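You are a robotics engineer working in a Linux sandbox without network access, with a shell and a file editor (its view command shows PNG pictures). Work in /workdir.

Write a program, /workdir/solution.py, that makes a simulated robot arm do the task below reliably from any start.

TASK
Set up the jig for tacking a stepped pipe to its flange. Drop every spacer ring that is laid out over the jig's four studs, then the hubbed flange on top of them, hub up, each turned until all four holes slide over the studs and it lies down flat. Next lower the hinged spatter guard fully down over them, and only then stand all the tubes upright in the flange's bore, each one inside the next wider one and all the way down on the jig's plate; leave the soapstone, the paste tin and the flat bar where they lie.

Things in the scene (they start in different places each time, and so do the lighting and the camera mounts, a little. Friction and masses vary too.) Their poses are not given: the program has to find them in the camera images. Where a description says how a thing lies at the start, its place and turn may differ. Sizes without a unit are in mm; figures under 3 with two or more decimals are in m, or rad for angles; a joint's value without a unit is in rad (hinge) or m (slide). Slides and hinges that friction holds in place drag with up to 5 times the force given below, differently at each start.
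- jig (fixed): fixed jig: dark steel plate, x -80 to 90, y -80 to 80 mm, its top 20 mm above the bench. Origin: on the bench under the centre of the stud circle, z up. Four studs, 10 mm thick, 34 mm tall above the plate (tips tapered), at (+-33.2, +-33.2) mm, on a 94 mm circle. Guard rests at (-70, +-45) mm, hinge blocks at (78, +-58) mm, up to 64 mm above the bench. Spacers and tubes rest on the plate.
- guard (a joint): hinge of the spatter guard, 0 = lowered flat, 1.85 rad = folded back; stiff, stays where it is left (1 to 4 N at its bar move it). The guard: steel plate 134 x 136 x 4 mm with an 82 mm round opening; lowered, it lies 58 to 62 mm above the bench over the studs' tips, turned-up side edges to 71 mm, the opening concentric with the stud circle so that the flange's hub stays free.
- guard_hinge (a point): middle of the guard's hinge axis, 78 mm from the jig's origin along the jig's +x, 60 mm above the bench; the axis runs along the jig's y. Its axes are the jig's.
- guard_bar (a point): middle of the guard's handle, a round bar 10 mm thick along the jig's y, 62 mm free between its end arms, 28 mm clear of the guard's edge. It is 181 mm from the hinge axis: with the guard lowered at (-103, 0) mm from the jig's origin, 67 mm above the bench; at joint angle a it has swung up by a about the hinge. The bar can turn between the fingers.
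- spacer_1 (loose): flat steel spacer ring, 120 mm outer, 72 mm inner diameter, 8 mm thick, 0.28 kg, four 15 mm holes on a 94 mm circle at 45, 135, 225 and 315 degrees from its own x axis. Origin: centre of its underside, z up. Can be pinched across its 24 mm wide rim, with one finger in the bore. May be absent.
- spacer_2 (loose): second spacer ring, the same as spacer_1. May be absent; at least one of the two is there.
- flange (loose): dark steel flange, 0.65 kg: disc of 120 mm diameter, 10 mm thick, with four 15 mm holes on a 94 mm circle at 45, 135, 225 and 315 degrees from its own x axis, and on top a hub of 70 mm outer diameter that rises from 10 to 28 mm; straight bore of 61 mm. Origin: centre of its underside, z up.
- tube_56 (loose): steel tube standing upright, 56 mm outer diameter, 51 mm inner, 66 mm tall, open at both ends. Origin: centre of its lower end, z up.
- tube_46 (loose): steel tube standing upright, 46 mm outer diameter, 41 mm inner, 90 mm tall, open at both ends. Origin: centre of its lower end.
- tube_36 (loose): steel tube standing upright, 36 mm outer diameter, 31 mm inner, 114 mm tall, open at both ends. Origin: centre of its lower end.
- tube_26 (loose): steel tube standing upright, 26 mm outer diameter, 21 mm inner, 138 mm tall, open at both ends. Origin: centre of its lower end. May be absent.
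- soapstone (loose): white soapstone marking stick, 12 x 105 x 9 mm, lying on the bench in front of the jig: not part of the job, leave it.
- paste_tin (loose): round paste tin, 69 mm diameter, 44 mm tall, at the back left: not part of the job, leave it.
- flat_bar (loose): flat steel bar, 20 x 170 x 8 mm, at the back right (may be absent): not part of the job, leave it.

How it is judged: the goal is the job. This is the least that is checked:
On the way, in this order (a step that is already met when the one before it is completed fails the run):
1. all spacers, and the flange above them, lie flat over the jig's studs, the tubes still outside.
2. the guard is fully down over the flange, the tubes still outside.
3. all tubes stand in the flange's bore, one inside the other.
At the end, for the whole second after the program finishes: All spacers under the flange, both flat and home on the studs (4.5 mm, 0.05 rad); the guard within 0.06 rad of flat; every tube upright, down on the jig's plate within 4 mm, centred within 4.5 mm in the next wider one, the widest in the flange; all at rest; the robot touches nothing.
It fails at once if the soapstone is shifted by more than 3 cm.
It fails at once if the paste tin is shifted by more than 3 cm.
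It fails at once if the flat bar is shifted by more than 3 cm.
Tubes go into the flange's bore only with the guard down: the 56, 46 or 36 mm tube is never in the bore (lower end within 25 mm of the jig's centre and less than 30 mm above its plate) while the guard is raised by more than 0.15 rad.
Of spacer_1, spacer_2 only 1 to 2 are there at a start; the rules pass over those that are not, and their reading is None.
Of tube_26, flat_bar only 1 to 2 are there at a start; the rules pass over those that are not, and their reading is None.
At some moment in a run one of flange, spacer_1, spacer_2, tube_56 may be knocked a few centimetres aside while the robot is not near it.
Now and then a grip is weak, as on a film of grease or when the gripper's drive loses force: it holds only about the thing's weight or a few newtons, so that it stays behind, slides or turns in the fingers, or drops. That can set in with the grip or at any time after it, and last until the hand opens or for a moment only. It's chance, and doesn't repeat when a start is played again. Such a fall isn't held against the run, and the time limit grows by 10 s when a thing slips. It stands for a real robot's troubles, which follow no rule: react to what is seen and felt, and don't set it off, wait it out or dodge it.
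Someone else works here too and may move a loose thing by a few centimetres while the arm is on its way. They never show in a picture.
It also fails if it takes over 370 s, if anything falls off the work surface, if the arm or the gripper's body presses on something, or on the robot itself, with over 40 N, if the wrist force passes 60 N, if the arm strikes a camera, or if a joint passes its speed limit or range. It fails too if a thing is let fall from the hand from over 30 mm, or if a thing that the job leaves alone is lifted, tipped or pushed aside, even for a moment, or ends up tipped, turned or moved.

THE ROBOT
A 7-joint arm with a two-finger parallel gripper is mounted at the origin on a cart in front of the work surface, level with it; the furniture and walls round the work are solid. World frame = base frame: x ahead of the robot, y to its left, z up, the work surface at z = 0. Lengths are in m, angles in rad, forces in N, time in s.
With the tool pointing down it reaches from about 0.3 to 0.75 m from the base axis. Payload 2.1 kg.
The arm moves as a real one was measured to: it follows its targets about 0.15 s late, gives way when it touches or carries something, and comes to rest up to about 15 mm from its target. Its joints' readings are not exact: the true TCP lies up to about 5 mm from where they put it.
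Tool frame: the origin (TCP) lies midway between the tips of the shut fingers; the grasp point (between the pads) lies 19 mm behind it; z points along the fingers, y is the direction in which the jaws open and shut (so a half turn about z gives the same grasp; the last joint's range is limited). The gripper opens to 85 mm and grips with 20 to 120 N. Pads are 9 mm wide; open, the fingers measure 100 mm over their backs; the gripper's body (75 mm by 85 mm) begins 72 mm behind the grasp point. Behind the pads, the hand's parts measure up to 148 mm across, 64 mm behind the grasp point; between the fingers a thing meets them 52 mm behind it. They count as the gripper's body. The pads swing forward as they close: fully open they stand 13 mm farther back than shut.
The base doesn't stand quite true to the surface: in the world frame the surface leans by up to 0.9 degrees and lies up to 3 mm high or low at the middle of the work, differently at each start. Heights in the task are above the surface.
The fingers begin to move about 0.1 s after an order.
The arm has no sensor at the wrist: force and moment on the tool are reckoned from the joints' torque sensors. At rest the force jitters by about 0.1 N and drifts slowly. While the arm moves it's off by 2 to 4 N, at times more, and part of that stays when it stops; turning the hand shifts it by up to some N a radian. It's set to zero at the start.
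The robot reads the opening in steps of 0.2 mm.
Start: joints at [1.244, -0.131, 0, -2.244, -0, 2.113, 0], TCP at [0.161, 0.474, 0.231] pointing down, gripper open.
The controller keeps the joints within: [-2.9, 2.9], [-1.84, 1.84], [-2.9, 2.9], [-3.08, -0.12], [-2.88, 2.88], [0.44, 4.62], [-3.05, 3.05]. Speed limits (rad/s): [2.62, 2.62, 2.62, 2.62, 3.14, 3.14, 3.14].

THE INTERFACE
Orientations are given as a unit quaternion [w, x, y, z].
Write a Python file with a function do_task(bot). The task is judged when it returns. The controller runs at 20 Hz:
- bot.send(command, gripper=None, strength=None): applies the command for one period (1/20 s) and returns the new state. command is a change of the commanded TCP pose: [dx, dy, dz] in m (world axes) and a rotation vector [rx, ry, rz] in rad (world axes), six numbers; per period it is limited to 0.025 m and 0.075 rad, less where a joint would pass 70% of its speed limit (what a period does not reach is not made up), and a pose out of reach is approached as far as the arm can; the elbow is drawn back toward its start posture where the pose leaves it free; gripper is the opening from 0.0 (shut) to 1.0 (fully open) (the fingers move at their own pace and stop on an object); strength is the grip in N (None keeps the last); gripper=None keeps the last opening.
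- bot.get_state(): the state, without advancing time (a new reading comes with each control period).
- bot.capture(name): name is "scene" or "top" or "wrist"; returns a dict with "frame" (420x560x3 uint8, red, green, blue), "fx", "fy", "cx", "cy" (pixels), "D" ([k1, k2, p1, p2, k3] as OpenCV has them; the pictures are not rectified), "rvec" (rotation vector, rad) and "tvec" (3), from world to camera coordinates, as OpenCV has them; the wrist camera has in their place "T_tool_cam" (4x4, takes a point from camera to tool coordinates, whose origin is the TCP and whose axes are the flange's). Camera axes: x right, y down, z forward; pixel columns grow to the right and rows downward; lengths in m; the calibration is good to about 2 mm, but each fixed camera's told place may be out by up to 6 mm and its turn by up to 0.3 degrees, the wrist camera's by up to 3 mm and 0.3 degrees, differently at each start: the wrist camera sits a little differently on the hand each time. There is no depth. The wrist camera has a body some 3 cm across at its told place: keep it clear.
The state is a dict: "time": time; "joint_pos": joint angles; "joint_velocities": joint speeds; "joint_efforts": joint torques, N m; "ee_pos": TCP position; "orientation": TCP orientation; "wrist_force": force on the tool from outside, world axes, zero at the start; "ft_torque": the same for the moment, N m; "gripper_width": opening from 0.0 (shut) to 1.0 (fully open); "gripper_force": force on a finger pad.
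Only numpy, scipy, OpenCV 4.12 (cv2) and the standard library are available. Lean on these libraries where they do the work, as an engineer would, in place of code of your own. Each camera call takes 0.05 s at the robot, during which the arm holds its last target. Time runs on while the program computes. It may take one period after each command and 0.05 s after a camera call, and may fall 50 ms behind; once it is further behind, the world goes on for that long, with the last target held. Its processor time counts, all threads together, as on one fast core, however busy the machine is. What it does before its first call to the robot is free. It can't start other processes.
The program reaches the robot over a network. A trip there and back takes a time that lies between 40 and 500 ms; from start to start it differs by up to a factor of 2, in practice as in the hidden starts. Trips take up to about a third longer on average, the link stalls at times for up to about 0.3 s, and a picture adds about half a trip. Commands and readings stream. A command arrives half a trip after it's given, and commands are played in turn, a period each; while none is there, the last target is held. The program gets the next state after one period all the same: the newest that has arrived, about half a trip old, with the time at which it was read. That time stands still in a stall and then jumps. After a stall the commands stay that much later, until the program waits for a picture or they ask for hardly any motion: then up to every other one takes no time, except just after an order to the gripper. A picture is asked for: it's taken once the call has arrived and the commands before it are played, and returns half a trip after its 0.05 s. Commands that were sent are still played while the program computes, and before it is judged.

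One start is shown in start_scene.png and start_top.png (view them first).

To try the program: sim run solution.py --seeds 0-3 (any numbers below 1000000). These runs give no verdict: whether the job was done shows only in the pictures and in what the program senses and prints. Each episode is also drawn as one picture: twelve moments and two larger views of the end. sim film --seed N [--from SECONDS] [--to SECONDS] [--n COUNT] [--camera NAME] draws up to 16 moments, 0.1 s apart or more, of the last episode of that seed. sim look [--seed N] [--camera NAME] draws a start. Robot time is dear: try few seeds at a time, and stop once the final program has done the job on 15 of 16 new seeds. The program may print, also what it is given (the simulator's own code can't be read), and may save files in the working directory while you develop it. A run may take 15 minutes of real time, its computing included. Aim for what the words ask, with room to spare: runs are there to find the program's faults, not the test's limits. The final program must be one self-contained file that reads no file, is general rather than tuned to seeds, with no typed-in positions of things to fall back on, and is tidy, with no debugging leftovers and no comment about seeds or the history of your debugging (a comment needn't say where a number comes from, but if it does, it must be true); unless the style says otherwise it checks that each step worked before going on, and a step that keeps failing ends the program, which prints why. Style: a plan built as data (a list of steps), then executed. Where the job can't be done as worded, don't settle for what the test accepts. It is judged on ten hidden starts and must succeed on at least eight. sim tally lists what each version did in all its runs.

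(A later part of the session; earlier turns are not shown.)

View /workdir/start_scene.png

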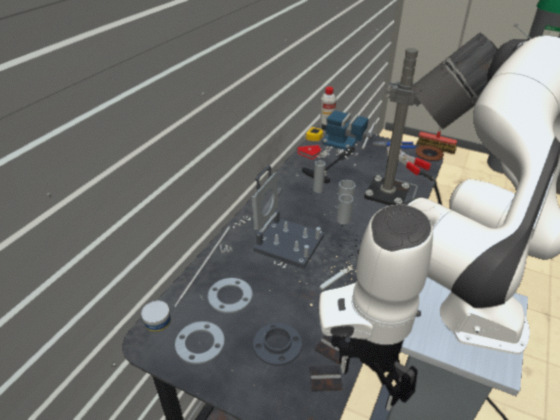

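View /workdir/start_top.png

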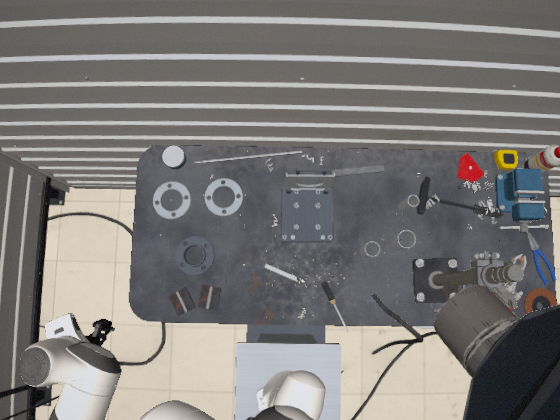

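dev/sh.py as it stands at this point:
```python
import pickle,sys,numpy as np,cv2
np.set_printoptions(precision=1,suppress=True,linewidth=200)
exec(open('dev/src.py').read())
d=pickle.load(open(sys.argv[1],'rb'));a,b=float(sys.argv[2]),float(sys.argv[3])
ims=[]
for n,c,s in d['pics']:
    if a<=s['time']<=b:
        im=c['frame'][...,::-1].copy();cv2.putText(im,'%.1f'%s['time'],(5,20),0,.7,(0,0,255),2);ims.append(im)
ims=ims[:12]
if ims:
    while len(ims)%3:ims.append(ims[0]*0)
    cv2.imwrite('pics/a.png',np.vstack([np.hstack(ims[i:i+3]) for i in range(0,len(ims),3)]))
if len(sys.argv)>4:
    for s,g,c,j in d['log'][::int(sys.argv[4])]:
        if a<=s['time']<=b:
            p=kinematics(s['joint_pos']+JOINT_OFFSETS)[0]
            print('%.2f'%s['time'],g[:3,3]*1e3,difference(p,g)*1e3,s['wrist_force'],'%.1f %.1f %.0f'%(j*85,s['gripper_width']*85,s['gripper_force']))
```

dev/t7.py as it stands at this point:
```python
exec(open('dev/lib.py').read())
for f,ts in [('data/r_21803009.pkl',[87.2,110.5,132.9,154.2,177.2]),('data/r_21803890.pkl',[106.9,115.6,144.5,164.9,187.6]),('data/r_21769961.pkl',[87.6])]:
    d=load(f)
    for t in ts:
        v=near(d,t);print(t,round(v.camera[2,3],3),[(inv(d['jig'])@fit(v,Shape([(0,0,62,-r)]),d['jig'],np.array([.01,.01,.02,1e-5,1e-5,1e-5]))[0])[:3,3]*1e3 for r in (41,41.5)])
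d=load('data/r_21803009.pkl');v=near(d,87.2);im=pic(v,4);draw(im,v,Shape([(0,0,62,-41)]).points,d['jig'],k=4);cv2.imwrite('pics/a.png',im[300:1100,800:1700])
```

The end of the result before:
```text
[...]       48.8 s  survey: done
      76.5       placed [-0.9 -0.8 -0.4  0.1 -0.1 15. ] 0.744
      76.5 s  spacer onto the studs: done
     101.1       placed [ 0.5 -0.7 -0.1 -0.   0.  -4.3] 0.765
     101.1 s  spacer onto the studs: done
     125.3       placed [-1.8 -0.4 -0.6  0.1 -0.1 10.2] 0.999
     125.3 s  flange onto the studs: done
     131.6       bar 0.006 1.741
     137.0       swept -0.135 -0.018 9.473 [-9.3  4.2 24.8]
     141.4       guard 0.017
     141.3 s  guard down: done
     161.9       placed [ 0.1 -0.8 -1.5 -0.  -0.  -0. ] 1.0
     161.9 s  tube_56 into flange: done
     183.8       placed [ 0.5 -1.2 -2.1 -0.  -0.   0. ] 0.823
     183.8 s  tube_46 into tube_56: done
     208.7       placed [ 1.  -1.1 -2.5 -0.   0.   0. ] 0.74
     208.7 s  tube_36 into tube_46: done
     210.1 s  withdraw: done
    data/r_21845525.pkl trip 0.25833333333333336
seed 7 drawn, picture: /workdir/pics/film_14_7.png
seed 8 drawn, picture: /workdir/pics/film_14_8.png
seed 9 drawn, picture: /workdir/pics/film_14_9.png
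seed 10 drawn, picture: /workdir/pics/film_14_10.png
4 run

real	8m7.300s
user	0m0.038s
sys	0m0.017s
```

```bash
cd /workdir; sed -n '/^seed 8: ran/,/^seed 10: ran/p' out1.txt | awk '($1>30 && $1<48)||($1>158&&$1<204)||/^seed/'; python3 dev/sh.py data/r_21859412.pkl 36 44 2; python3 dev/sh.py data/r_21859412.pkl 166 178 4 ; cp pics/a.png pics/b.png; python3 dev/sh.py data/r_21859412.pkl 30 50; python3 dev/sh.py data/r_21845525.pkl 0 0
```

View /workdir/pics/a.png

View /workdir/pics/b.png

```text
seed 8: ran (260.28 s, 3.23 s of it while the program computed)
      38.4          creep end 16 [-1.  -0.3  1. ] [-7.  -6.8 -1.9]
      40.8       closed 22.021 1.0 [ 2.7  2.  -0.  -0.   0.  -6.3] [ 2.7 -0.3  7.4]
      42.5       grip [  0.   -2.3  13.8 218.2  -4.3   2. ] 0.967 [-0.2 47.6  0.3] [6.  7.7 0. ]
      43.1       put back 21.669 32.076 [ 2.9  0.8 -3.7]
      44.0 s  spacer onto the studs: it fell out of the fingers
     158.3       placed [ 1.3 -0.5 -1.6  0.   0.  -0. ] 0.994
     158.3 s  tube_56 into flange: done
     166.9          creep end 9 [-1.   0.2  0.8] [ 8.5 -3.5  6.1]
     168.0       closed 42.281 1.0 [ 1.1 -0.1  0.5 -0.  -0.   0. ] [0.3 7.2 3.4]
     169.8       grip [ 0.2  0.   0.1 -0.7  2.3 -0. ] 1.0 [-0.   0.6 68.4] [-10.1  -1.2  -0. ]
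     174.2       grip [-0.4 -0.5  5.4  7.1 -5.4  0.1] 1.0 [-0.   0.6 68.4] [-10.1  -1.2  -0. ]
     174.7       put back 40.695 88.832 [ 0.5  7.  -2.4]
     181.4 s  tube_46 into tube_56: it slid in the fingers
     188.6          creep end 21 [ 0.7 -0.8 -1.1] [-0.9  0.9  0.1]
     189.8       closed 41.4 1.0 [ 0.9  0.2  0.6 -0.   0.   0. ] [-1.   6.9  0.5]
     191.4       grip [ 0.1 -0.1  0.   1.6  1.7 -0. ] 1.0 [-1.5 -0.2 67.7] [ 0.2 -2.5  0. ]
     195.8       grip [ 0.  -0.1 -0.1  0.7  0.5 -0. ] 0.976 [-1.5 -0.2 67.7] [ 0.2 -2.5  0. ]
     198.1          creep end 9 [ 0.4 -0.1 -0.4] [2.7 0.1 2.7]
     201.4       seat [ 1.8 -1.5 -1.   2.  -7.   1.6] [-3.7  6.3 14. ]
seed 9: ran (212.05 s, 2.88 s of it while the program computed)
      36.0          creep end 8 [-0.7 -0.8  0.6] [-1.5  0.4 -0.6]
      37.9       closed 18.85 0.994 [ 4.9  0.7 -0.2 -0.  -0.  -2.2] [-3.7 -1.   8.8]
      39.4       grip [ 0.   0.   0.3  3.6  2.  -0.1] 1.0 [-1.3 47.4  0.1] [5.9 3.5 0. ]
      44.1       grip [ 0.  -0.  -0.1  1.2  0.2  0. ] 0.948 [-1.3 47.4  0.4] [9.6 5.5 0. ]
      46.3          creep end 7 [ 0.2 -0.   0.1] [ 6.1  1.2 -5.7]
     161.9          creep end 7 [0.3 0.3 0.5] [ 0.6 -0.1 -3.4]
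     162.8       closed 32.239 1.0 [ 1.5  0.6  0.9 -0.   0.   0. ] [-4.9 -0.8  0.2]
     164.5       grip [ 0.  -0.   0.   0.2  0.1 -0. ] 1.0 [-0.8 -0.1 93.1] [-3.8 -2.3 -0. ]
     167.8       grip [-0.   0.  -0.  -0.5 -0.8  0. ] 1.0 [-0.8 -0.1 93.1] [-3.8 -2.3 -0. ]
     173.0          creep end 66 [ 2.1  0.2 -0.2] [ 0.5 -5.6  1.7]
     174.9       seat [-4.8  0.3 66.8  0.8  1.9  0.8] [-4.  -0.7 -2.3]
     174.9 s  it caught on the way in
     176.5       grip [-0.1  0.  -0.  -0.4 -0.9  0. ] 1.0 [-0.8 -0.1 93.1] [-3.8 -2.3 -0. ]
     181.7          creep end 66 [ 0.4  0.2 -1.5] [0.6 0.9 1.1]
     185.7       seat [-1.6  2.5 -1.4  1.8 -4.9  0.1] [-5.3 -0.9  4.1]
     187.9       placed [-1.6  0.8 -2.4  0.   0.  -0. ] 0.79
     187.9 s  tube_36 into tube_46: done
     193.8          creep end 7 [ 0.5 -0.2  0.2] [ 1.9  0.5 -1.4]
     194.7       closed 22.198 1.0 [ 1.3  0.4  0.8 -0.   0.   0. ] [-4.  -1.   1.7]
     196.2       grip [-0.  -0.  -0.1  0.1  0.4 -0. ] 1.0 [ -0.7  -0.2 118. ] [-1.7 -1.2 -0. ]
     199.6       grip [ 0.1  0.1 -0.1 -0.6  0.7 -0. ] 1.0 [ -0.7  -0.2 118. ] [-1.7 -1.2 -0. ]
     202.0          creep end 11 [-0.1 -0.9  0.2] [-2.  -2.7  2.2]
seed 10: ran (211.7 s, 3.27 s of it while the program computed)
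36.05 [422.8 376.9  25. ] [-0.1 -1.6 -3.8 -1.8 -0.4  0.5] [2.8 0.6 0.8] 40.0 40.0 0
36.18 [422.8 376.9  25. ] [ 0.2 -2.  -3.9 -2.4 -1.   1.3] [2.9 1.1 0.6] 40.0 40.0 0
36.83 [422.8 376.8  24. ] [ 0.9 -2.5 -3.1 -6.9 -5.6  5.6] [2.6 0.8 0.5] 40.0 40.0 0
36.92 [422.8 376.7  21.9] [ 0.9 -2.5 -1.  -7.  -5.6  5.5] [2.7 0.8 0.6] 40.0 40.0 0
37.00 [422.9 376.6  19.8] [ 0.9 -2.4  1.1 -7.1 -5.6  5.4] [2.6 0.7 0.6] 40.0 40.0 0
37.12 [422.9 376.5  17.6] [ 0.8 -2.3  3.2 -7.  -5.7  5.5] [2.6 0.8 0.5] 40.0 40.0 0
37.23 [422.9 376.4  15.5] [ 0.8 -2.4  5.2 -7.9 -6.   5.4] [2.8 0.5 0.4] 40.0 40.0 0
37.32 [423.  376.3  13.4] [ 0.5 -2.6  7.  -9.  -6.7  6.1] [3.1 0.3 0.2] 40.0 40.0 0
37.42 [423.  376.2  11.3] [ -0.1  -2.5   8.5 -10.1  -7.3   6.6] [ 3.1  0.7 -0. ] 40.0 40.0 0
37.52 [423.  376.1   9.2] [ -0.8  -1.9   9.4 -10.5  -7.4   7. ] [ 3.4 -0.6  0.2] 40.0 40.0 0
37.62 [423.  376.1   8.1] [ -1.2  -1.6   9.1 -10.7  -7.5   7. ] [ 3.3 -0.8  0.4] 40.0 40.0 0
37.69 [423.  376.1   8.1] [ -1.3  -1.5   8.  -10.7  -7.5   6.7] [ 3.  -0.3  0.3] 40.0 40.0 0
37.82 [423.  376.1   8.1] [ -1.5  -1.4   5.6 -10.6  -7.1   5.7] [2.1 0.2 0.5] 40.0 40.0 0
37.93 [423.  376.1   8.1] [ -1.8  -1.4   3.2 -10.1  -6.6   4.4] [2.3 0.  0.2] 40.0 40.0 0
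38.02 [423.  376.1   8.1] [-1.8 -1.3  1.6 -9.7 -6.5  3.4] [ 2.5 -0.3  0.2] 40.0 40.0 0
38.12 [423.  376.1   8.1] [-1.8 -1.2  0.5 -9.1 -6.3  1.8] [2.8 0.3 0.4] 40.0 40.0 0
38.18 [423.  376.1   8.1] [-1.6 -1.   0.5 -8.6 -6.4  0.9] [ 2.9 -0.1  0.4] 40.0 40.0 0
38.32 [423.  376.1   8.1] [-1.1 -0.4  0.9 -7.4 -6.9 -1.1] [2.7 0.2 0.1] 40.0 40.0 0
38.42 [423.  376.1   7.1] [-1.  -0.2  2.  -6.8 -6.7 -2.7] [2.7 0.2 0.3] 40.0 40.0 0
38.51 [423.  376.1   5.1] [-0.8 -0.1  3.9 -6.5 -6.5 -3.9] [ 2.7 -0.2  0.1] 40.0 40.0 0
38.63 [423.  376.1   3.1] [-0.6  0.   5.6 -6.2 -6.1 -5.7] [ 2.9 -0.1  0.2] 40.0 40.0 0
38.73 [423.  376.1   1.1] [-0.5  0.2  7.5 -6.  -5.9 -6.8] [ 2.9 -0.  -0.1] 40.0 40.0 0
38.82 [423.  376.1  -0.9] [-0.2  0.4  9.3 -5.7 -5.8 -7.8] [ 2.7 -0.   0.4] 40.0 40.0 0
38.93 [423.  376.1  -2.9] [ 0.3  0.8 10.1 -6.2 -5.2 -8.7] [2.7 0.2 0.5] 40.0 40.0 0
39.01 [423.  376.1  -4.9] [ 0.3  0.8 10.5 -7.  -4.2 -9.2] [3.3 0.2 0.8] 40.0 40.0 0
39.08 [423.  376.1  -4.9] [ 0.2  0.9  8.6 -7.4 -3.6 -9.5] [3.5 0.6 1.3] 40.0 40.0 0
39.18 [423.  376.1  -4.9] [ 0.4  1.   6.4 -7.4 -3.7 -9.7] [-1.5 -3.  14. ] 40.0 40.0 7
39.32 [423.  376.1  -4.9] [  0.4   1.1   6.4  -7.3  -4.  -10.3] [ 1.1 -0.8  6. ] 40.0 40.0 3
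39.42 [423.  376.1  -4.9] [  0.4   1.1   6.4  -7.6  -4.1 -10.5] [ 0.9 -1.1  7.6] 40.0 40.0 3
39.52 [423.  376.1  -4.9] [  0.4   1.1   6.4  -7.7  -4.2 -10.9] [ 0.8 -1.1  7.9] 40.0 40.0 4
39.63 [423.  376.1  -4.9] [  0.5   1.1   6.4  -7.9  -4.3 -11.2] [ 0.7 -1.3  8.4] 0.0 40.0 4
39.71 [423.  376.1  -4.9] [  0.4   1.1   6.4  -8.   -4.4 -11.4] [ 0.6 -1.3  8.6] 0.0 40.0 4
39.80 [423.  376.1  -4.9] [  0.4   1.1   6.4  -8.1  -4.5 -11.6] [ 0.6 -1.4  9. ] 0.0 40.0 4
39.80 [423.  376.1  -4.9] [  0.4   1.1   6.4  -8.1  -4.5 -11.6] [ 0.6 -1.4  9. ] 0.0 40.0 4
40.03 [423.  376.1  -4.9] [  1.5   1.9   7.   -6.3  -7.  -12.3] [2.5 0.1 6.8] 0.0 34.2 3
40.13 [423.  376.1  -4.9] [  2.5   2.9   8.2  -3.8  -8.8 -13.8] [-4.5 -7.  20.3] 0.0 20.1 61
40.23 [423.  376.1  -4.9] [  2.4   2.9   8.4  -3.8  -8.7 -14.2] [-0.1 -3.2 11.8] 0.0 18.9 82
40.91 [425.6 379.1   3.2] [ 0.   0.  -0.1  0.  -0.   0.1] [ 2.8 -0.2  7.4] 0.0 22.0 33
41.02 [425.6 379.1   4.8] [ 0.  -0.  -1.7 -0.  -0.   0. ] [ 2.8 -0.2  7.4] 0.0 22.0 33
41.05 [425.6 379.1   9. ] [-0.  -0.  -5.9 -0.   0.1 -0. ] [ 2.8 -0.1  7.4] 0.0 22.0 33
41.18 [425.6 379.1  14.6] [  0.    0.  -11.4   0.   -0.   -0. ] [ 2.4 -0.5  7.4] 0.0 22.0 33
41.29 [425.6 379.1  19.7] [  2.    2.1 -14.6   4.7  -2.5  -3.3] [ 2.7 -0.5 -4. ] 0.0 22.0 27
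41.42 [425.6 379.1  22.6] [  4.    4.2 -14.   10.3  -4.1  -8.2] [ 3.  -0.3 -5.3] 0.0 22.0 27
41.46 [425.6 379.1  23.2] [  4.1   4.3 -13.3  11.6  -3.2  -9. ] [ 3.1 -0.4 -5. ] 0.0 22.0 27
41.62 [425.6 379.1  23.2] [ 4.5  4.5 -6.1 14.1 -1.6 -9.4] [ 3.3  0.5 -5.5] 0.0 21.7 32
41.71 [425.6 379.1  23.2] [ 4.7  4.5 -1.1 14.3 -1.6 -9.5] [ 2.6  0.8 -4.4] 0.0 21.7 32
41.81 [425.6 379.1  23.2] [ 4.9  4.6  3.7 14.4 -1.7 -9.5] [ 2.5  1.4 -3.5] 0.0 21.7 32
41.89 [425.6 379.1  23.2] [ 4.8  4.6  6.1 14.3 -1.5 -9.3] [ 2.6  1.2 -3.9] 0.0 21.7 32
41.98 [425.6 379.1  23.2] [ 4.7  4.5  6.7 14.1 -1.  -9.2] [ 2.8  1.1 -3.7] 0.0 21.7 32
42.57 [425.6 379.1  23.2] [ 4.7  4.4  6.7 14.5 -0.  -8.9] [ 2.9  0.9 -3.7] 0.0 21.7 32
42.65 [425.6 379.1  23.2] [ 4.6  4.4  6.6 14.4  0.1 -8.8] [ 2.9  0.8 -3.7] 0.0 21.7 32
42.76 [425.6 379.1  23.2] [ 4.7  4.4  6.7 14.5 -0.  -8.8] [ 2.9  0.8 -3.7] 0.0 21.7 32
42.77 [425.6 379.1  23.2] [ 4.6  4.4  6.6 14.5  0.1 -8.6] [ 2.8  0.9 -3.7] 0.0 21.7 32
42.94 [425.6 379.1  23.2] [ 4.6  4.4  6.6 14.5  0.  -8.8] [ 2.8  0.8 -3.8] 0.0 21.7 32
43.08 [425.6 379.1  23.2] [ 4.6  4.4  6.6 14.6  0.1 -8.8] [ 2.9  0.8 -3.7] 0.0 21.7 32
43.66 [425.6 379.1  22.6] [ 4.7  4.4  7.2 15.   0.4 -8.7] [ 2.8  0.8 -3.6] 0.0 21.7 32
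43.73 [425.6 379.1  20.7] [ 4.7  4.4  9.2 15.   0.4 -8.7] [ 2.8  0.8 -3.7] 0.0 21.7 32
43.84 [425.6 379.1  18.7] [ 4.7  4.4 11.1 15.   0.5 -8.7] [ 2.9  0.9 -3.6] 0.0 21.7 32
43.93 [425.6 379.1  18.2] [ 4.7  4.3 11.6 14.9  0.5 -8.8] [ 3.   0.9 -3.5] 0.0 21.7 32
166.07 [ 564.  -358.3   80.3] [-3.2 -0.9 10.2  8.6 -1.1  3.6] [1.2 8.  0.3] 66.0 66.1 0
166.22 [ 564.  -358.3   76. ] [-3.  -0.7 10.8  8.9 -1.8  3.8] [0.1 7.1 1.4] 66.0 66.1 0
166.45 [ 564.  -358.3   71.7] [-2.3 -0.3 10.3  8.7 -2.6  4.6] [-0.1  6.8  2. ] 66.0 66.1 0
166.65 [ 564.  -358.3   71.7] [-1.7 -0.1  6.   8.5 -3.   5.4] [0.5 7.3 1.8] 66.0 66.1 0
166.87 [ 564.  -358.3   71.7] [-1.   0.2  1.4  8.5 -3.5  6.2] [0.2 8.4 2.3] 66.0 66.1 0
167.03 [ 564.  -358.3   71.7] [-0.6  0.3 -0.5  8.2 -4.2  6.5] [0.5 7.5 2.3] 0.0 66.1 0
167.27 [ 564.  -358.3   71.7] [-0.1  0.5 -0.5  7.9 -5.2  7.1] [-0.1  7.6  1.6] 0.0 66.1 0
167.46 [ 564.  -358.3   71.7] [ 0.1  0.5 -0.5  7.9 -5.5  7.2] [-0.1  7.9  1.5] 0.0 47.7 0
168.14 [ 565.  -358.3   72.2] [ 0.  -0.  -0.1 -0.  -0.  -0. ] [0.3 7.2 3.3] 0.0 42.3 84
168.32 [ 565.  -358.3   77.9] [ 0.  -0.  -5.8 -0.  -0.  -0. ] [0.3 7.2 3.3] 0.0 42.3 84
168.55 [ 565.  -358.3   88.6] [  2.2  -0.6 -14.6  -1.9  -4.    0.8] [-0.   7.5 -1.6] 0.0 42.3 83
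168.75 [ 565.  -358.3   92.1] [  7.1  -1.6 -10.1  -1.8  -6.6   3.1] [ 1.3  6.8 -2.7] 0.0 42.3 83
168.95 [ 565.  -358.3   92.1] [ 8.6 -2.1 -0.9 -1.2 -5.5  4.7] [ 1.9  6.8 -2.4] 0.0 42.3 83
169.15 [ 565.  -358.3   92.1] [ 8.1 -1.7  5.1 -0.5 -4.2  5.2] [ 1.6  5.9 -2.7] 0.0 42.3 83
169.35 [ 565.  -358.3   92.1] [ 7.6 -1.5  5.1  0.  -2.7  5.5] [ 1.6  5.9 -2.9] 0.0 42.3 83
170.05 [ 565.  -358.3   97.2] [ 7.4 -1.4 -0.2 -0.1 -1.7  6.2] [ 1.5  6.  -2.5] 0.0 40.7 89
170.22 [ 565.  -358.3  120.4] [  7.4  -1.4 -23.3  -0.   -1.7   6.2] [ 1.9  5.8 -1.9] 0.0 40.7 89
170.47 [ 565.  -358.3  153. ] [  7.7  -1.6 -54.9  -0.6  -2.6   6.3] [ 1.   6.2 -3.1] 0.0 40.7 89
170.67 [ 565.  -358.3  176.1] [  9.6  -2.5 -61.   -2.2  -6.1   7. ] [ 1.   6.9 -4. ] 0.0 40.7 89
170.84 [ 565.  -358.3  181.3] [ 10.3  -2.4 -34.4  -3.   -9.6   7.8] [ 2.5  7.2 -3.1] 0.0 40.7 89
171.04 [ 564.5 -356.3  181.3] [  9.1  -2.9  -2.6  -1.9 -10.    8.3] [ 0.3  6.8 -3.3] 0.0 40.7 89
171.24 [ 562.  -344.1  181.3] [ 10.2 -14.3   7.2  -0.2  -6.7   5.1] [ 1.   6.8 -4.8] 0.0 40.7 89
171.47 [ 556.3 -317.1  181.3] [ 13.9 -39.8   4.5   2.6  -1.   -3.4] [ 0.6  5.8 -3.4] 0.0 40.7 89
171.66 [ 547.6 -275.4  181.3] [ 21.6 -73.3  -0.6   5.4  -0.  -14.3] [-0.9  7.  -4.4] 0.0 40.7 89
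171.86 [ 536.5 -222.7  181.3] [  30.8 -103.     0.4    8.2    2.   -23.3] [-0.3  6.  -4.1] 0.0 40.7 89
172.06 [ 524.4 -164.9  181.3] [  36.9 -121.4    0.8   11.4    7.6  -28.7] [ 1.3  5.2 -3.1] 0.0 40.7 89
172.25 [ 512.6 -108.9  181.3] [  39.1 -127.4    0.6   12.9   13.4  -29.9] [ 1.3  6.6 -2.9] 0.0 40.7 89
172.43 [502.5 -61.1 181.3] [  37.1 -120.7    0.8   11.7   17.1  -27. ] [ 0.9  7.  -2.5] 0.0 40.7 89
172.66 [495.3 -26.5 181.3] [ 27.9 -89.5   1.2   4.5  18.2 -14.7] [ 0.4  7.7 -2.3] 0.0 40.7 89
172.87 [491.2  -7.1 181.3] [ 18.1 -57.7   1.3  -6.5  15.8  -1.8] [-0.1  6.8 -3.1] 0.0 40.7 89
173.04 [489.9  -1.  181.3] [ 10.6 -33.4   1.3  -9.9   9.3   4.9] [ 0.8  6.4 -3.5] 0.0 40.7 89
173.26 [489.9  -0.7 181.3] [ 4.1 -8.9  1.6 -8.4  3.7 10.7] [ 0.9  7.3 -3.2] 0.0 40.7 89
173.47 [489.9  -0.7 181.3] [ 1.7 -0.   1.6 -8.7  1.3 12.7] [ 0.7  6.5 -2.5] 0.0 40.7 89
173.62 [489.9  -0.7 181.3] [ 1.4  0.8  1.4 -8.8  0.5 12.4] [ 0.8  6.3 -2.6] 0.0 40.7 89
174.34 [489.9  -0.7 181.3] [ 1.4  1.1  1.5 -5.6  0.1 11.1] [ 0.5  6.9 -2.3] 0.0 40.7 89
174.56 [489.9  -0.7 181.3] [ 1.4  1.1  1.4 -5.6  0.1 11.1] [ 0.5  6.9 -2.3] 0.0 40.7 89
174.74 [489.9  -0.7 181.3] [ 1.4  1.1  1.4 -5.2  0.1 10.9] [ 0.5  7.  -2.4] 0.0 40.7 89
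175.43 [490.3  -2.7 181.3] [ 0.9  3.6  1.5 -2.9 -0.2 10.6] [ 0.8  6.9 -2.6] 0.0 40.7 89
175.61 [492.9 -14.9 181.3] [-1.6 15.8  1.5 -2.8 -0.1 14.5] [ 0.7  7.1 -2.4] 0.0 40.7 89
175.82 [498.5 -41.9 181.3] [-6.8 39.8  2.  -1.8 -1.3 17. ] [ 0.4  8.3 -2.6] 0.0 40.7 89
176.03 [507.3 -83.6 181.3] [-10.2  72.9   5.4   0.4  -6.3  24. ] [-0.   8.2 -1.6] 0.0 40.7 89
176.23 [ 518.3 -136.3  181.3] [-17.5 106.7   6.    0.2  -4.3  34.5] [-0.9  8.7 -2.7] 0.0 40.7 89
176.43 [ 530.5 -194.1  181.3] [-22.3 124.9   6.5  -1.3  -7.7  38.7] [ 0.7  8.7 -2.7] 0.0 40.7 89
176.62 [ 542.2 -250.1  181.3] [-24.8 131.8   7.1  -3.5 -11.9  39.9] [-0.5  8.1 -2.8] 0.0 40.7 89
176.83 [ 552.3 -297.9  181.3] [-23.5 118.9   7.7 -11.8 -13.9  37.2] [ 0.5  9.  -3.5] 0.0 40.7 89
177.01 [ 559.5 -332.5  181.3] [-21.8 101.    7.8 -23.1 -10.5  34.7] [ 0.5  8.1 -3.6] 0.0 40.7 89
177.23 [ 563.6 -351.8  181.3] [-15.6  61.    7.3 -21.4  -4.8  19. ] [ 0.1  6.9 -3.5] 0.0 40.7 89
177.43 [ 564.9 -358.   181.3] [ -8.7  30.8   6.  -16.   -2.5   9.1] [-0.2  7.1 -3.5] 0.0 40.7 89
177.53 [ 565.  -358.3  180.6] [ -5.   18.    6.2 -14.7  -0.6   5.5] [ 0.9  7.9 -2.7] 0.0 40.7 89
177.83 [ 565.  -358.3  167.7] [  0.5  -4.2  18.1 -12.3   4.4  -0.1] [ 0.6  9.4 -2.4] 0.0 40.7 89
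```

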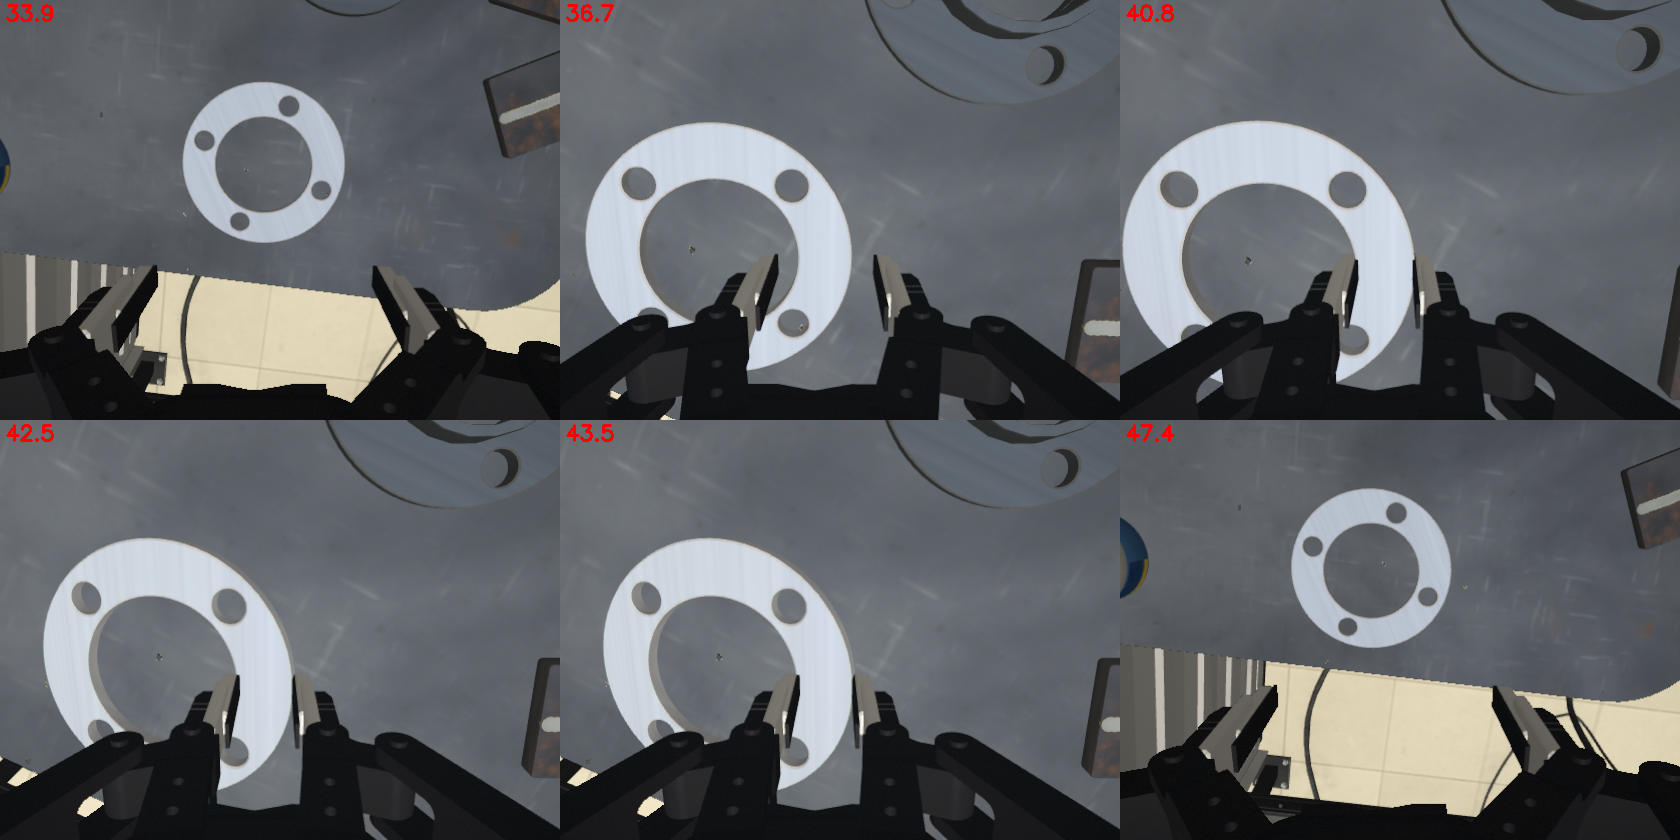

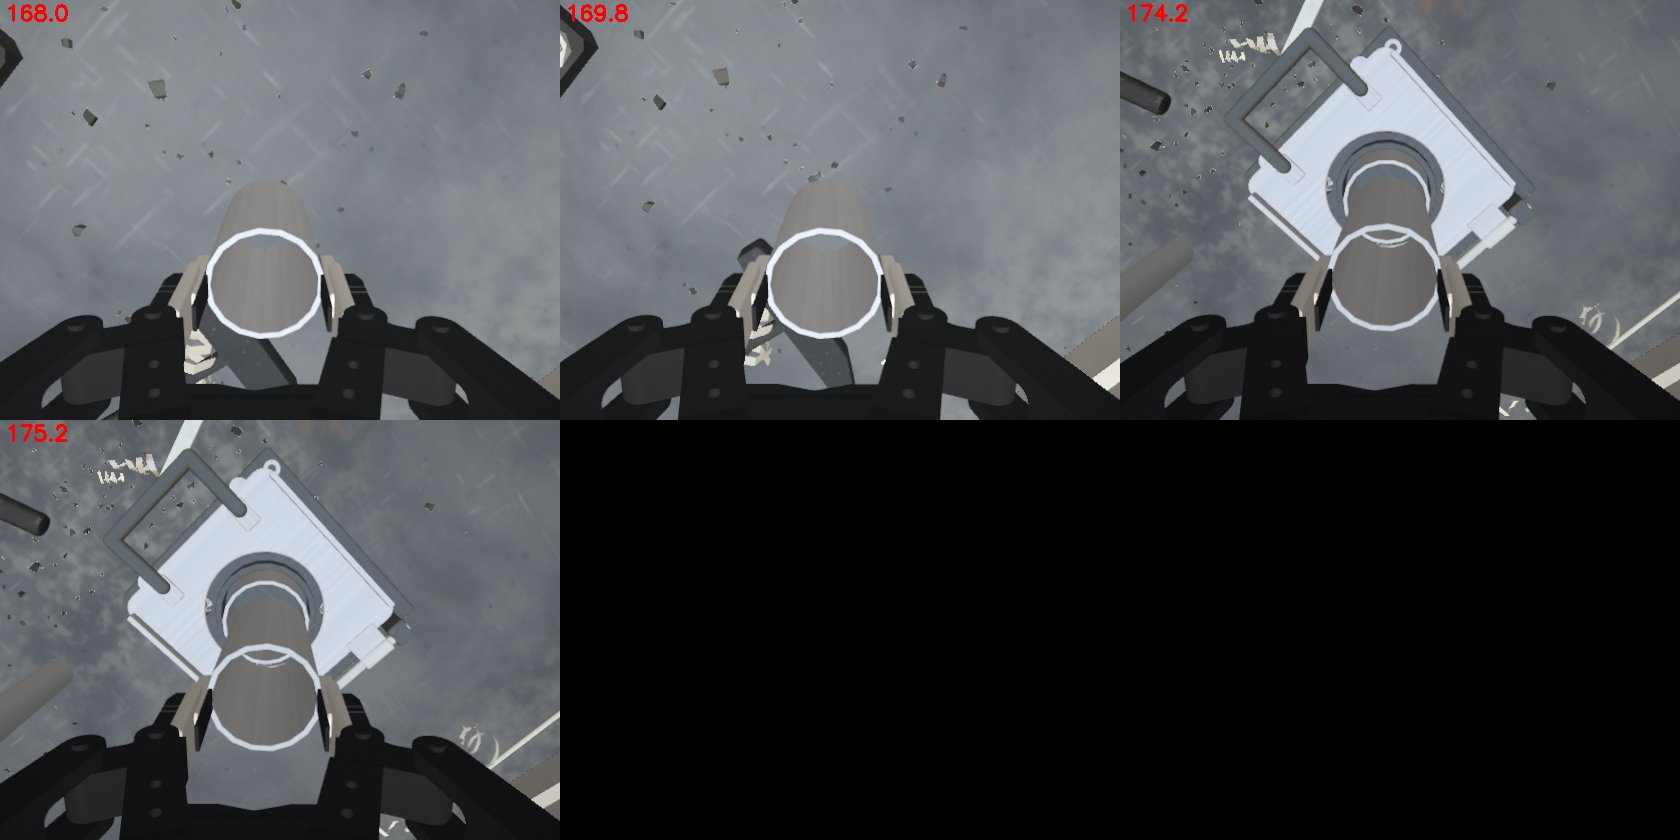

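```bash
cd /workdir; python3 dev/sh.py data/r_21849163.pkl 167.5 175 2; cat > dev/t8.py <<'E'
exec(open('dev/lib.py').read())
import re
txt=open('out1.txt').read()
for blk in txt.split('\nseed ')[:4]:
    d=load(re.search(r'data/\S+',blk)[0])
    for t,D in re.findall(r'([\d.]+) s  tube_(\d+) into \S+ done',blk):
        v=near(d,float(t));D=int(D);h=TUBE_HEIGHTS[D];P=dict(d['things'])['tube_%d'%D];P=inv(d['jig'])@P;P[2,3]=.02;P=d['jig']@P
        r=np.array([D/2,D/2-2.5])
        for it in range(3):
            sh=Shape([(0,0,h,r[0]),(0,0,h,-r[1])]);P=fit(v,sh,P,LEVEL*[1,1,0,1,1,1])[0]
            pts,px,ac,dist,w=v.edges(sh,P,2);o=norm(pts[:,:2],axis=1)>r.mean()*MM;sc=norm((v.camera-P@shift(z=h*MM))[:3,3])/428*1e3
            r+=[np.median(dist[o&(w>.9)])*sc,-np.median(dist[~o&(w>.9)])*sc]
        print(D,np.round(r-[D/2,D/2-2.5],2).tolist())
d=load('data/r_21845525.pkl');T=sorted(d['V']);print(T[:12])
for t in T[2:6]+T[8:12]:
    v=d['V'][t];p,s=fit(v,JIG,d['jig'],FREE,(12,8,4,2));print(t,difference(p,d['jig'])*1e3,s,v.support(JIG,d['jig']))
cv2.imwrite('pics/a.png',np.vstack([np.hstack([pic(d['V'][t]) for t in T[i:i+2]]) for i in (2,4)]))
E
python3 dev/t8.py
```

View /workdir/pics/a.png

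```text
167.92 [534.6   8.3 228.7] [ 1.7  2.3  3.4 -2.3 -2.5  6.2] [-3.6 -1.3 -4.2] 0.0 32.2 81
168.01 [534.6   8.3 227.5] [ 1.7  2.3  4.6 -2.3 -2.4  6.3] [-3.7 -1.2 -4.2] 0.0 32.2 81
168.11 [534.6   8.3 226.4] [ 1.6  2.3  5.7 -2.3 -2.4  6.2] [-3.6 -1.4 -4.1] 0.0 32.2 81
168.22 [534.6   8.3 225.2] [ 1.1  2.4  5.9 -2.3 -1.5  6.3] [-3.8 -1.5 -3.6] 0.0 32.2 81
168.22 [534.6   8.3 224. ] [ 1.   2.4  6.9 -2.2 -1.4  6.3] [-3.6 -1.4 -3.6] 0.0 32.2 81
168.22 [534.6   8.3 222.8] [ 1.   2.4  8.1 -2.2 -1.4  6.3] [-3.6 -1.4 -3.6] 0.0 32.2 81
168.45 [534.5   8.3 221.6] [-0.6  2.3  5.4 -2.   0.4  6.3] [-3.8 -1.2 -3.5] 0.0 32.2 81
168.57 [534.5   8.3 220.4] [-0.6  2.4  5.9 -2.  -0.   6.6] [-4.3 -1.4 -3. ] 0.0 32.2 81
168.71 [534.5   8.3 219.2] [-0.5  2.5  7.  -2.  -0.6  6.6] [-4.6 -1.7 -3. ] 0.0 32.2 81
168.82 [534.5   8.3 218. ] [-0.8  2.4  7.1 -1.9 -0.4  6.4] [-4.9 -1.8 -3.2] 0.0 32.2 81
168.90 [534.5   8.3 216.8] [-1.2  2.2  6.9 -1.7 -0.   5.9] [-4.8 -1.7 -3.6] 0.0 32.2 81
169.02 [534.5   8.3 215.7] [-1.3  1.6  6.  -1.5  0.3  5. ] [-4.5 -1.5 -4. ] 0.0 32.2 81
169.09 [534.5   8.3 214.5] [-1.2  1.4  6.  -1.3  0.2  4.5] [-4.5 -1.9 -3.6] 0.0 32.2 81
169.20 [534.5   8.3 213.3] [-1.   1.   5.7 -1.1 -0.1  3.6] [-4.2 -1.3 -3.4] 0.0 32.2 81
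169.29 [534.5   8.3 212.1] [-0.9  0.7  5.6 -0.8 -0.   3.1] [-4.3 -1.7 -3.3] 0.0 32.2 81
169.42 [534.5   8.3 210.9] [-0.6  0.3  4.9 -0.6 -0.1  2.2] [-4.1 -1.8 -2.8] 0.0 32.2 81
169.50 [534.5   8.3 209.7] [-0.5  0.1  4.8 -0.4  0.   1.7] [-4.1 -1.7 -2.9] 0.0 32.2 81
169.57 [534.5   8.3 208.5] [-0.3 -0.2  4.8 -0.3  0.1  1.2] [-4.3 -1.7 -2.7] 0.0 32.2 81
169.71 [534.5   8.2 207.9] [ 0.  -0.4  3.5 -0.  -0.   0.7] [-3.8 -1.5 -3. ] 0.0 32.2 81
169.81 [534.5   8.2 207.9] [ 0.2 -0.6  2.1  0.1 -0.1  0.4] [-3.6 -1.7 -2.9] 0.0 32.2 81
169.92 [534.5   8.2 207.9] [ 0.5 -0.7  0.7  0.3 -0.2  0.1] [-3.8 -1.2 -3. ] 0.0 32.2 81
170.00 [534.5   8.2 207.9] [ 0.6 -0.7 -0.5  0.4 -0.   0. ] [-4.  -1.4 -2.6] 0.0 32.2 81
170.11 [534.5   8.2 207.9] [ 0.7 -0.7 -1.8  0.6 -0.1  0.1] [-4.1 -1.2 -2.8] 0.0 32.2 81
170.20 [534.5   8.2 207.9] [ 0.8 -0.6 -2.8  0.6 -0.   0.2] [-3.9 -1.5 -2.7] 0.0 32.2 81
170.31 [534.5   8.2 207.9] [ 0.9 -0.5 -3.   0.6 -0.   0.5] [-4.2 -1.6 -2.3] 0.0 32.2 81
170.42 [534.5   8.2 207.9] [ 0.9 -0.3 -3.   0.7 -0.3  0.8] [-4.1 -1.7 -2.2] 0.0 32.2 81
170.51 [534.5   8.2 207.9] [ 1.  -0.1 -2.9  0.6 -0.5  1.2] [-4.3 -1.8 -2.4] 0.0 32.2 81
170.62 [534.5   8.2 207.9] [ 0.9  0.1 -3.   0.6 -0.3  1.6] [-4.1 -1.8 -2.2] 0.0 32.2 81
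170.68 [534.5   8.2 207.9] [ 0.9  0.2 -3.   0.6 -0.4  1.7] [-4.  -1.7 -2.2] 0.0 32.2 81
170.68 [534.5   8.2 207.9] [ 0.9  0.2 -3.   0.6 -0.4  1.7] [-4.  -1.7 -2.2] 0.0 32.2 81
170.91 [534.5   8.2 207.9] [ 0.9  0.5 -3.   0.6 -0.3  2.4] [-3.9 -1.8 -2.2] 0.0 32.2 81
171.00 [534.5   8.2 207.9] [ 0.9  0.5 -3.   0.6 -0.3  2.3] [-3.9 -1.8 -2.2] 0.0 32.2 81
171.12 [534.5   8.2 207.9] [ 0.9  0.5 -3.   0.6 -0.3  2.4] [-3.9 -1.9 -2.1] 0.0 32.2 81
171.20 [534.5   8.2 207.9] [ 0.9  0.6 -3.   0.6 -0.4  2.4] [-3.9 -1.9 -2.2] 0.0 32.2 81
171.20 [534.5   8.2 207.9] [ 0.9  0.6 -3.   0.6 -0.4  2.4] [-3.9 -1.9 -2.2] 0.0 32.2 81
171.42 [534.5   8.2 207.9] [ 0.9  0.4 -3.   0.6 -0.4  2.1] [-4.  -1.7 -2.3] 0.0 32.2 81
171.52 [534.5   8.2 207.9] [ 0.9  0.3 -3.   0.6 -0.4  1.9] [-4.2 -2.  -2.4] 0.0 32.2 81
171.60 [534.5   8.2 207.9] [ 0.9  0.2 -3.   0.6 -0.4  1.7] [-4.2 -1.8 -2.3] 0.0 32.2 81
171.72 [534.5   8.2 207.9] [ 0.9  0.  -3.   0.6 -0.4  1.4] [-4.1 -1.8 -2.3] 0.0 32.2 81
171.82 [534.5   8.2 207.9] [ 0.9 -0.2 -3.   0.6 -0.3  1.1] [-4.  -1.9 -2.6] 0.0 32.2 81
171.92 [534.5   8.2 207.9] [ 0.9 -0.3 -3.   0.6 -0.3  0.9] [-4.  -1.8 -2.6] 0.0 32.2 81
172.02 [534.5   8.2 207.9] [ 0.9 -0.4 -3.   0.6 -0.4  0.7] [-3.9 -2.1 -2.8] 0.0 32.2 81
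172.12 [534.5   8.2 207.9] [ 1.  -0.4 -3.   0.6 -0.4  0.5] [-3.8 -1.9 -2.6] 0.0 32.2 81
172.22 [534.5   8.2 207.9] [ 0.9 -0.4 -2.9  0.6 -0.5  0.5] [-3.6 -1.9 -2.8] 0.0 32.2 81
172.32 [534.5   8.2 207.9] [ 1.  -0.4 -2.6  0.6 -1.   0.5] [-3.8 -2.1 -3.1] 0.0 32.2 81
172.42 [534.5   8.2 207.9] [ 1.1 -0.4 -2.2  0.6 -1.9  0.6] [-3.9 -1.7 -3. ] 0.0 32.2 81
172.51 [534.5   8.2 207.9] [ 1.2 -0.3 -1.8  0.5 -2.6  0.7] [-4.2 -1.5 -3.1] 0.0 32.2 81
172.61 [534.5   8.2 207.9] [ 1.3 -0.2 -1.4  0.5 -3.3  1. ] [-4.1 -1.6 -3.3] 0.0 32.2 81
172.72 [534.5   8.2 207.9] [ 1.4 -0.1 -1.   0.5 -4.2  1.2] [-4.1 -1.9 -3.3] 0.0 32.2 81
172.81 [534.5   8.2 207.9] [ 1.4 -0.  -0.7  0.5 -4.6  1.3] [-4.3 -2.2 -3.5] 0.0 32.2 81
172.92 [534.5   8.2 207.9] [ 1.5  0.1 -0.3  0.5 -5.3  1.6] [-4.6 -1.9 -3.6] 0.0 32.2 81
173.01 [534.4   8.2 206.4] [ 1.7  0.2  1.5  0.5 -5.9  1.7] [-4.8 -1.8 -3.5] 0.0 32.2 81
173.12 [534.4   8.2 203.4] [ 1.7  0.2  4.7  0.5 -6.4  1.8] [-5.1 -1.4 -3.8] 0.0 32.2 81
173.21 [534.4   8.2 200.4] [ 1.8  0.4  8.   0.5 -6.9  2.1] [-5.1 -1.7 -3.7] 0.0 32.2 81
173.31 [534.4   8.2 197.4] [ 1.9  0.4 11.2  0.5 -7.2  2. ] [-5.  -1.7 -3.8] 0.0 32.2 81
173.38 [534.4   8.2 194.5] [ 1.9  0.4 14.2  0.5 -7.3  2. ] [-5.  -1.9 -4. ] 0.0 32.2 81
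173.51 [534.4   8.2 191.5] [ 1.7  0.4 17.1  0.5 -7.   1.9] [-4.6 -1.8 -3.4] 0.0 32.2 81
173.59 [534.3   8.2 188.5] [ 0.7  0.3 19.   0.4 -4.6  1.9] [-4.4 -1.8 -2.7] 0.0 32.2 81
173.69 [534.3   8.2 185.5] [-1.5  0.2 19.7  0.4  0.5  1.7] [-4.1 -1.5 -3.5] 0.0 32.2 81
173.82 [534.3   8.2 182.5] [-3.   0.1 20.7  0.4  2.9  1.5] [-4.  -1.8  1.5] 0.0 32.2 82
173.92 [534.3   8.1 179.5] [-2.8 -0.  23.6  0.4  2.   1.2] [-4.6 -1.5  2.8] 0.0 32.2 82
174.02 [534.3   8.1 179.5] [-2.6 -0.2 23.4  0.4  1.3  1. ] [-5.  -1.7  5.7] 0.0 32.2 82
174.11 [534.3   8.1 179.5] [-2.5 -0.2 23.1  0.4  0.2  0.8] [-5.3 -1.5  8. ] 0.0 32.2 82
174.22 [534.3   8.1 179.5] [-2.1 -0.3 22.6  0.5 -1.9  0.7] [-5.4 -1.6 10.5] 0.0 32.2 83
174.29 [534.3   8.1 179.5] [-2.  -0.4 22.4  0.5 -2.6  0.5] [-4.5 -0.6  6.2] 0.0 32.2 82
174.42 [534.3   8.1 179.5] [-4.7  0.1 12.   0.6 -0.   1.3] [-3.2 -1.2 -2.6] 0.0 32.2 81
174.51 [534.3   8.1 179.5] [-5.7  0.4  4.7  0.7  2.7  1.6] [-3.6 -0.4 -3.3] 0.0 32.2 81
174.53 [534.3   8.1 179.5] [-5.7  0.4  3.9  0.7  2.8  1.7] [-3.9 -0.3 -3.3] 0.0 32.2 81
174.53 [534.3   8.1 179.5] [-5.7  0.4  3.9  0.7  2.8  1.7] [-3.9 -0.3 -3.3] 0.0 32.2 81
174.82 [534.3   8.1 179.5] [-5.1  0.   2.9  0.8  2.   0.8] [-4.2 -0.8 -2.4] 0.0 32.2 81
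174.88 [534.3   8.1 179.6] [-5.1  0.   2.8  0.8  2.1  0.8] [-4.1 -0.7 -2.4] 0.0 32.2 81
56 [-0.3, -0.12]
46 [-0.36, -0.14]
36 [-0.27, -0.16]
26 [-0.29, -0.15]
56 [-0.31, -0.12]
46 [-0.3, -0.13]
36 [-0.32, -0.13]
26 [-0.31, -0.16]
56 [-0.26, -0.11]
46 [-0.29, -0.12]
36 [-0.33, -0.14]
26 [-0.32, -0.14]
56 [-0.35, -0.1]
46 [-0.43, -0.11]
36 [-0.37, -0.13]
[5.1, 7.7, 10.0, 13.4, 19.0, 21.3, 27.9, 30.5, 32.9, 35.6, 41.2, 43.6]
10.0 [ 0.1  0.7 -0.7  4.3  2.7  0.5] 0.9810126582278481 0.9551282051282052
13.4 [-0.1 -0.  -0.   2.8  0.8  0.1] 1.0 1.0
19.0 [-0.  -0.1  0.1 -1.2 -1.1 -0.1] 1.0 1.0
21.3 [ 0.2  0.3 -0.1  0.5 -0.1  0.3] 1.0 1.0
32.9 [ 0.1  0.5 -0.3  3.9  4.3  0.5] 0.9808917197452229 0.9806451612903225
35.6 [-0.1 -0.  -0.   2.6  0.6 -0. ] 1.0 1.0
41.2 [ 0.  -0.1  0.1 -1.1 -1.8  0. ] 1.0 1.0
43.6 [ 0.1  0.3 -0.1  0.1  0.7  0.1] 1.0 1.0
```

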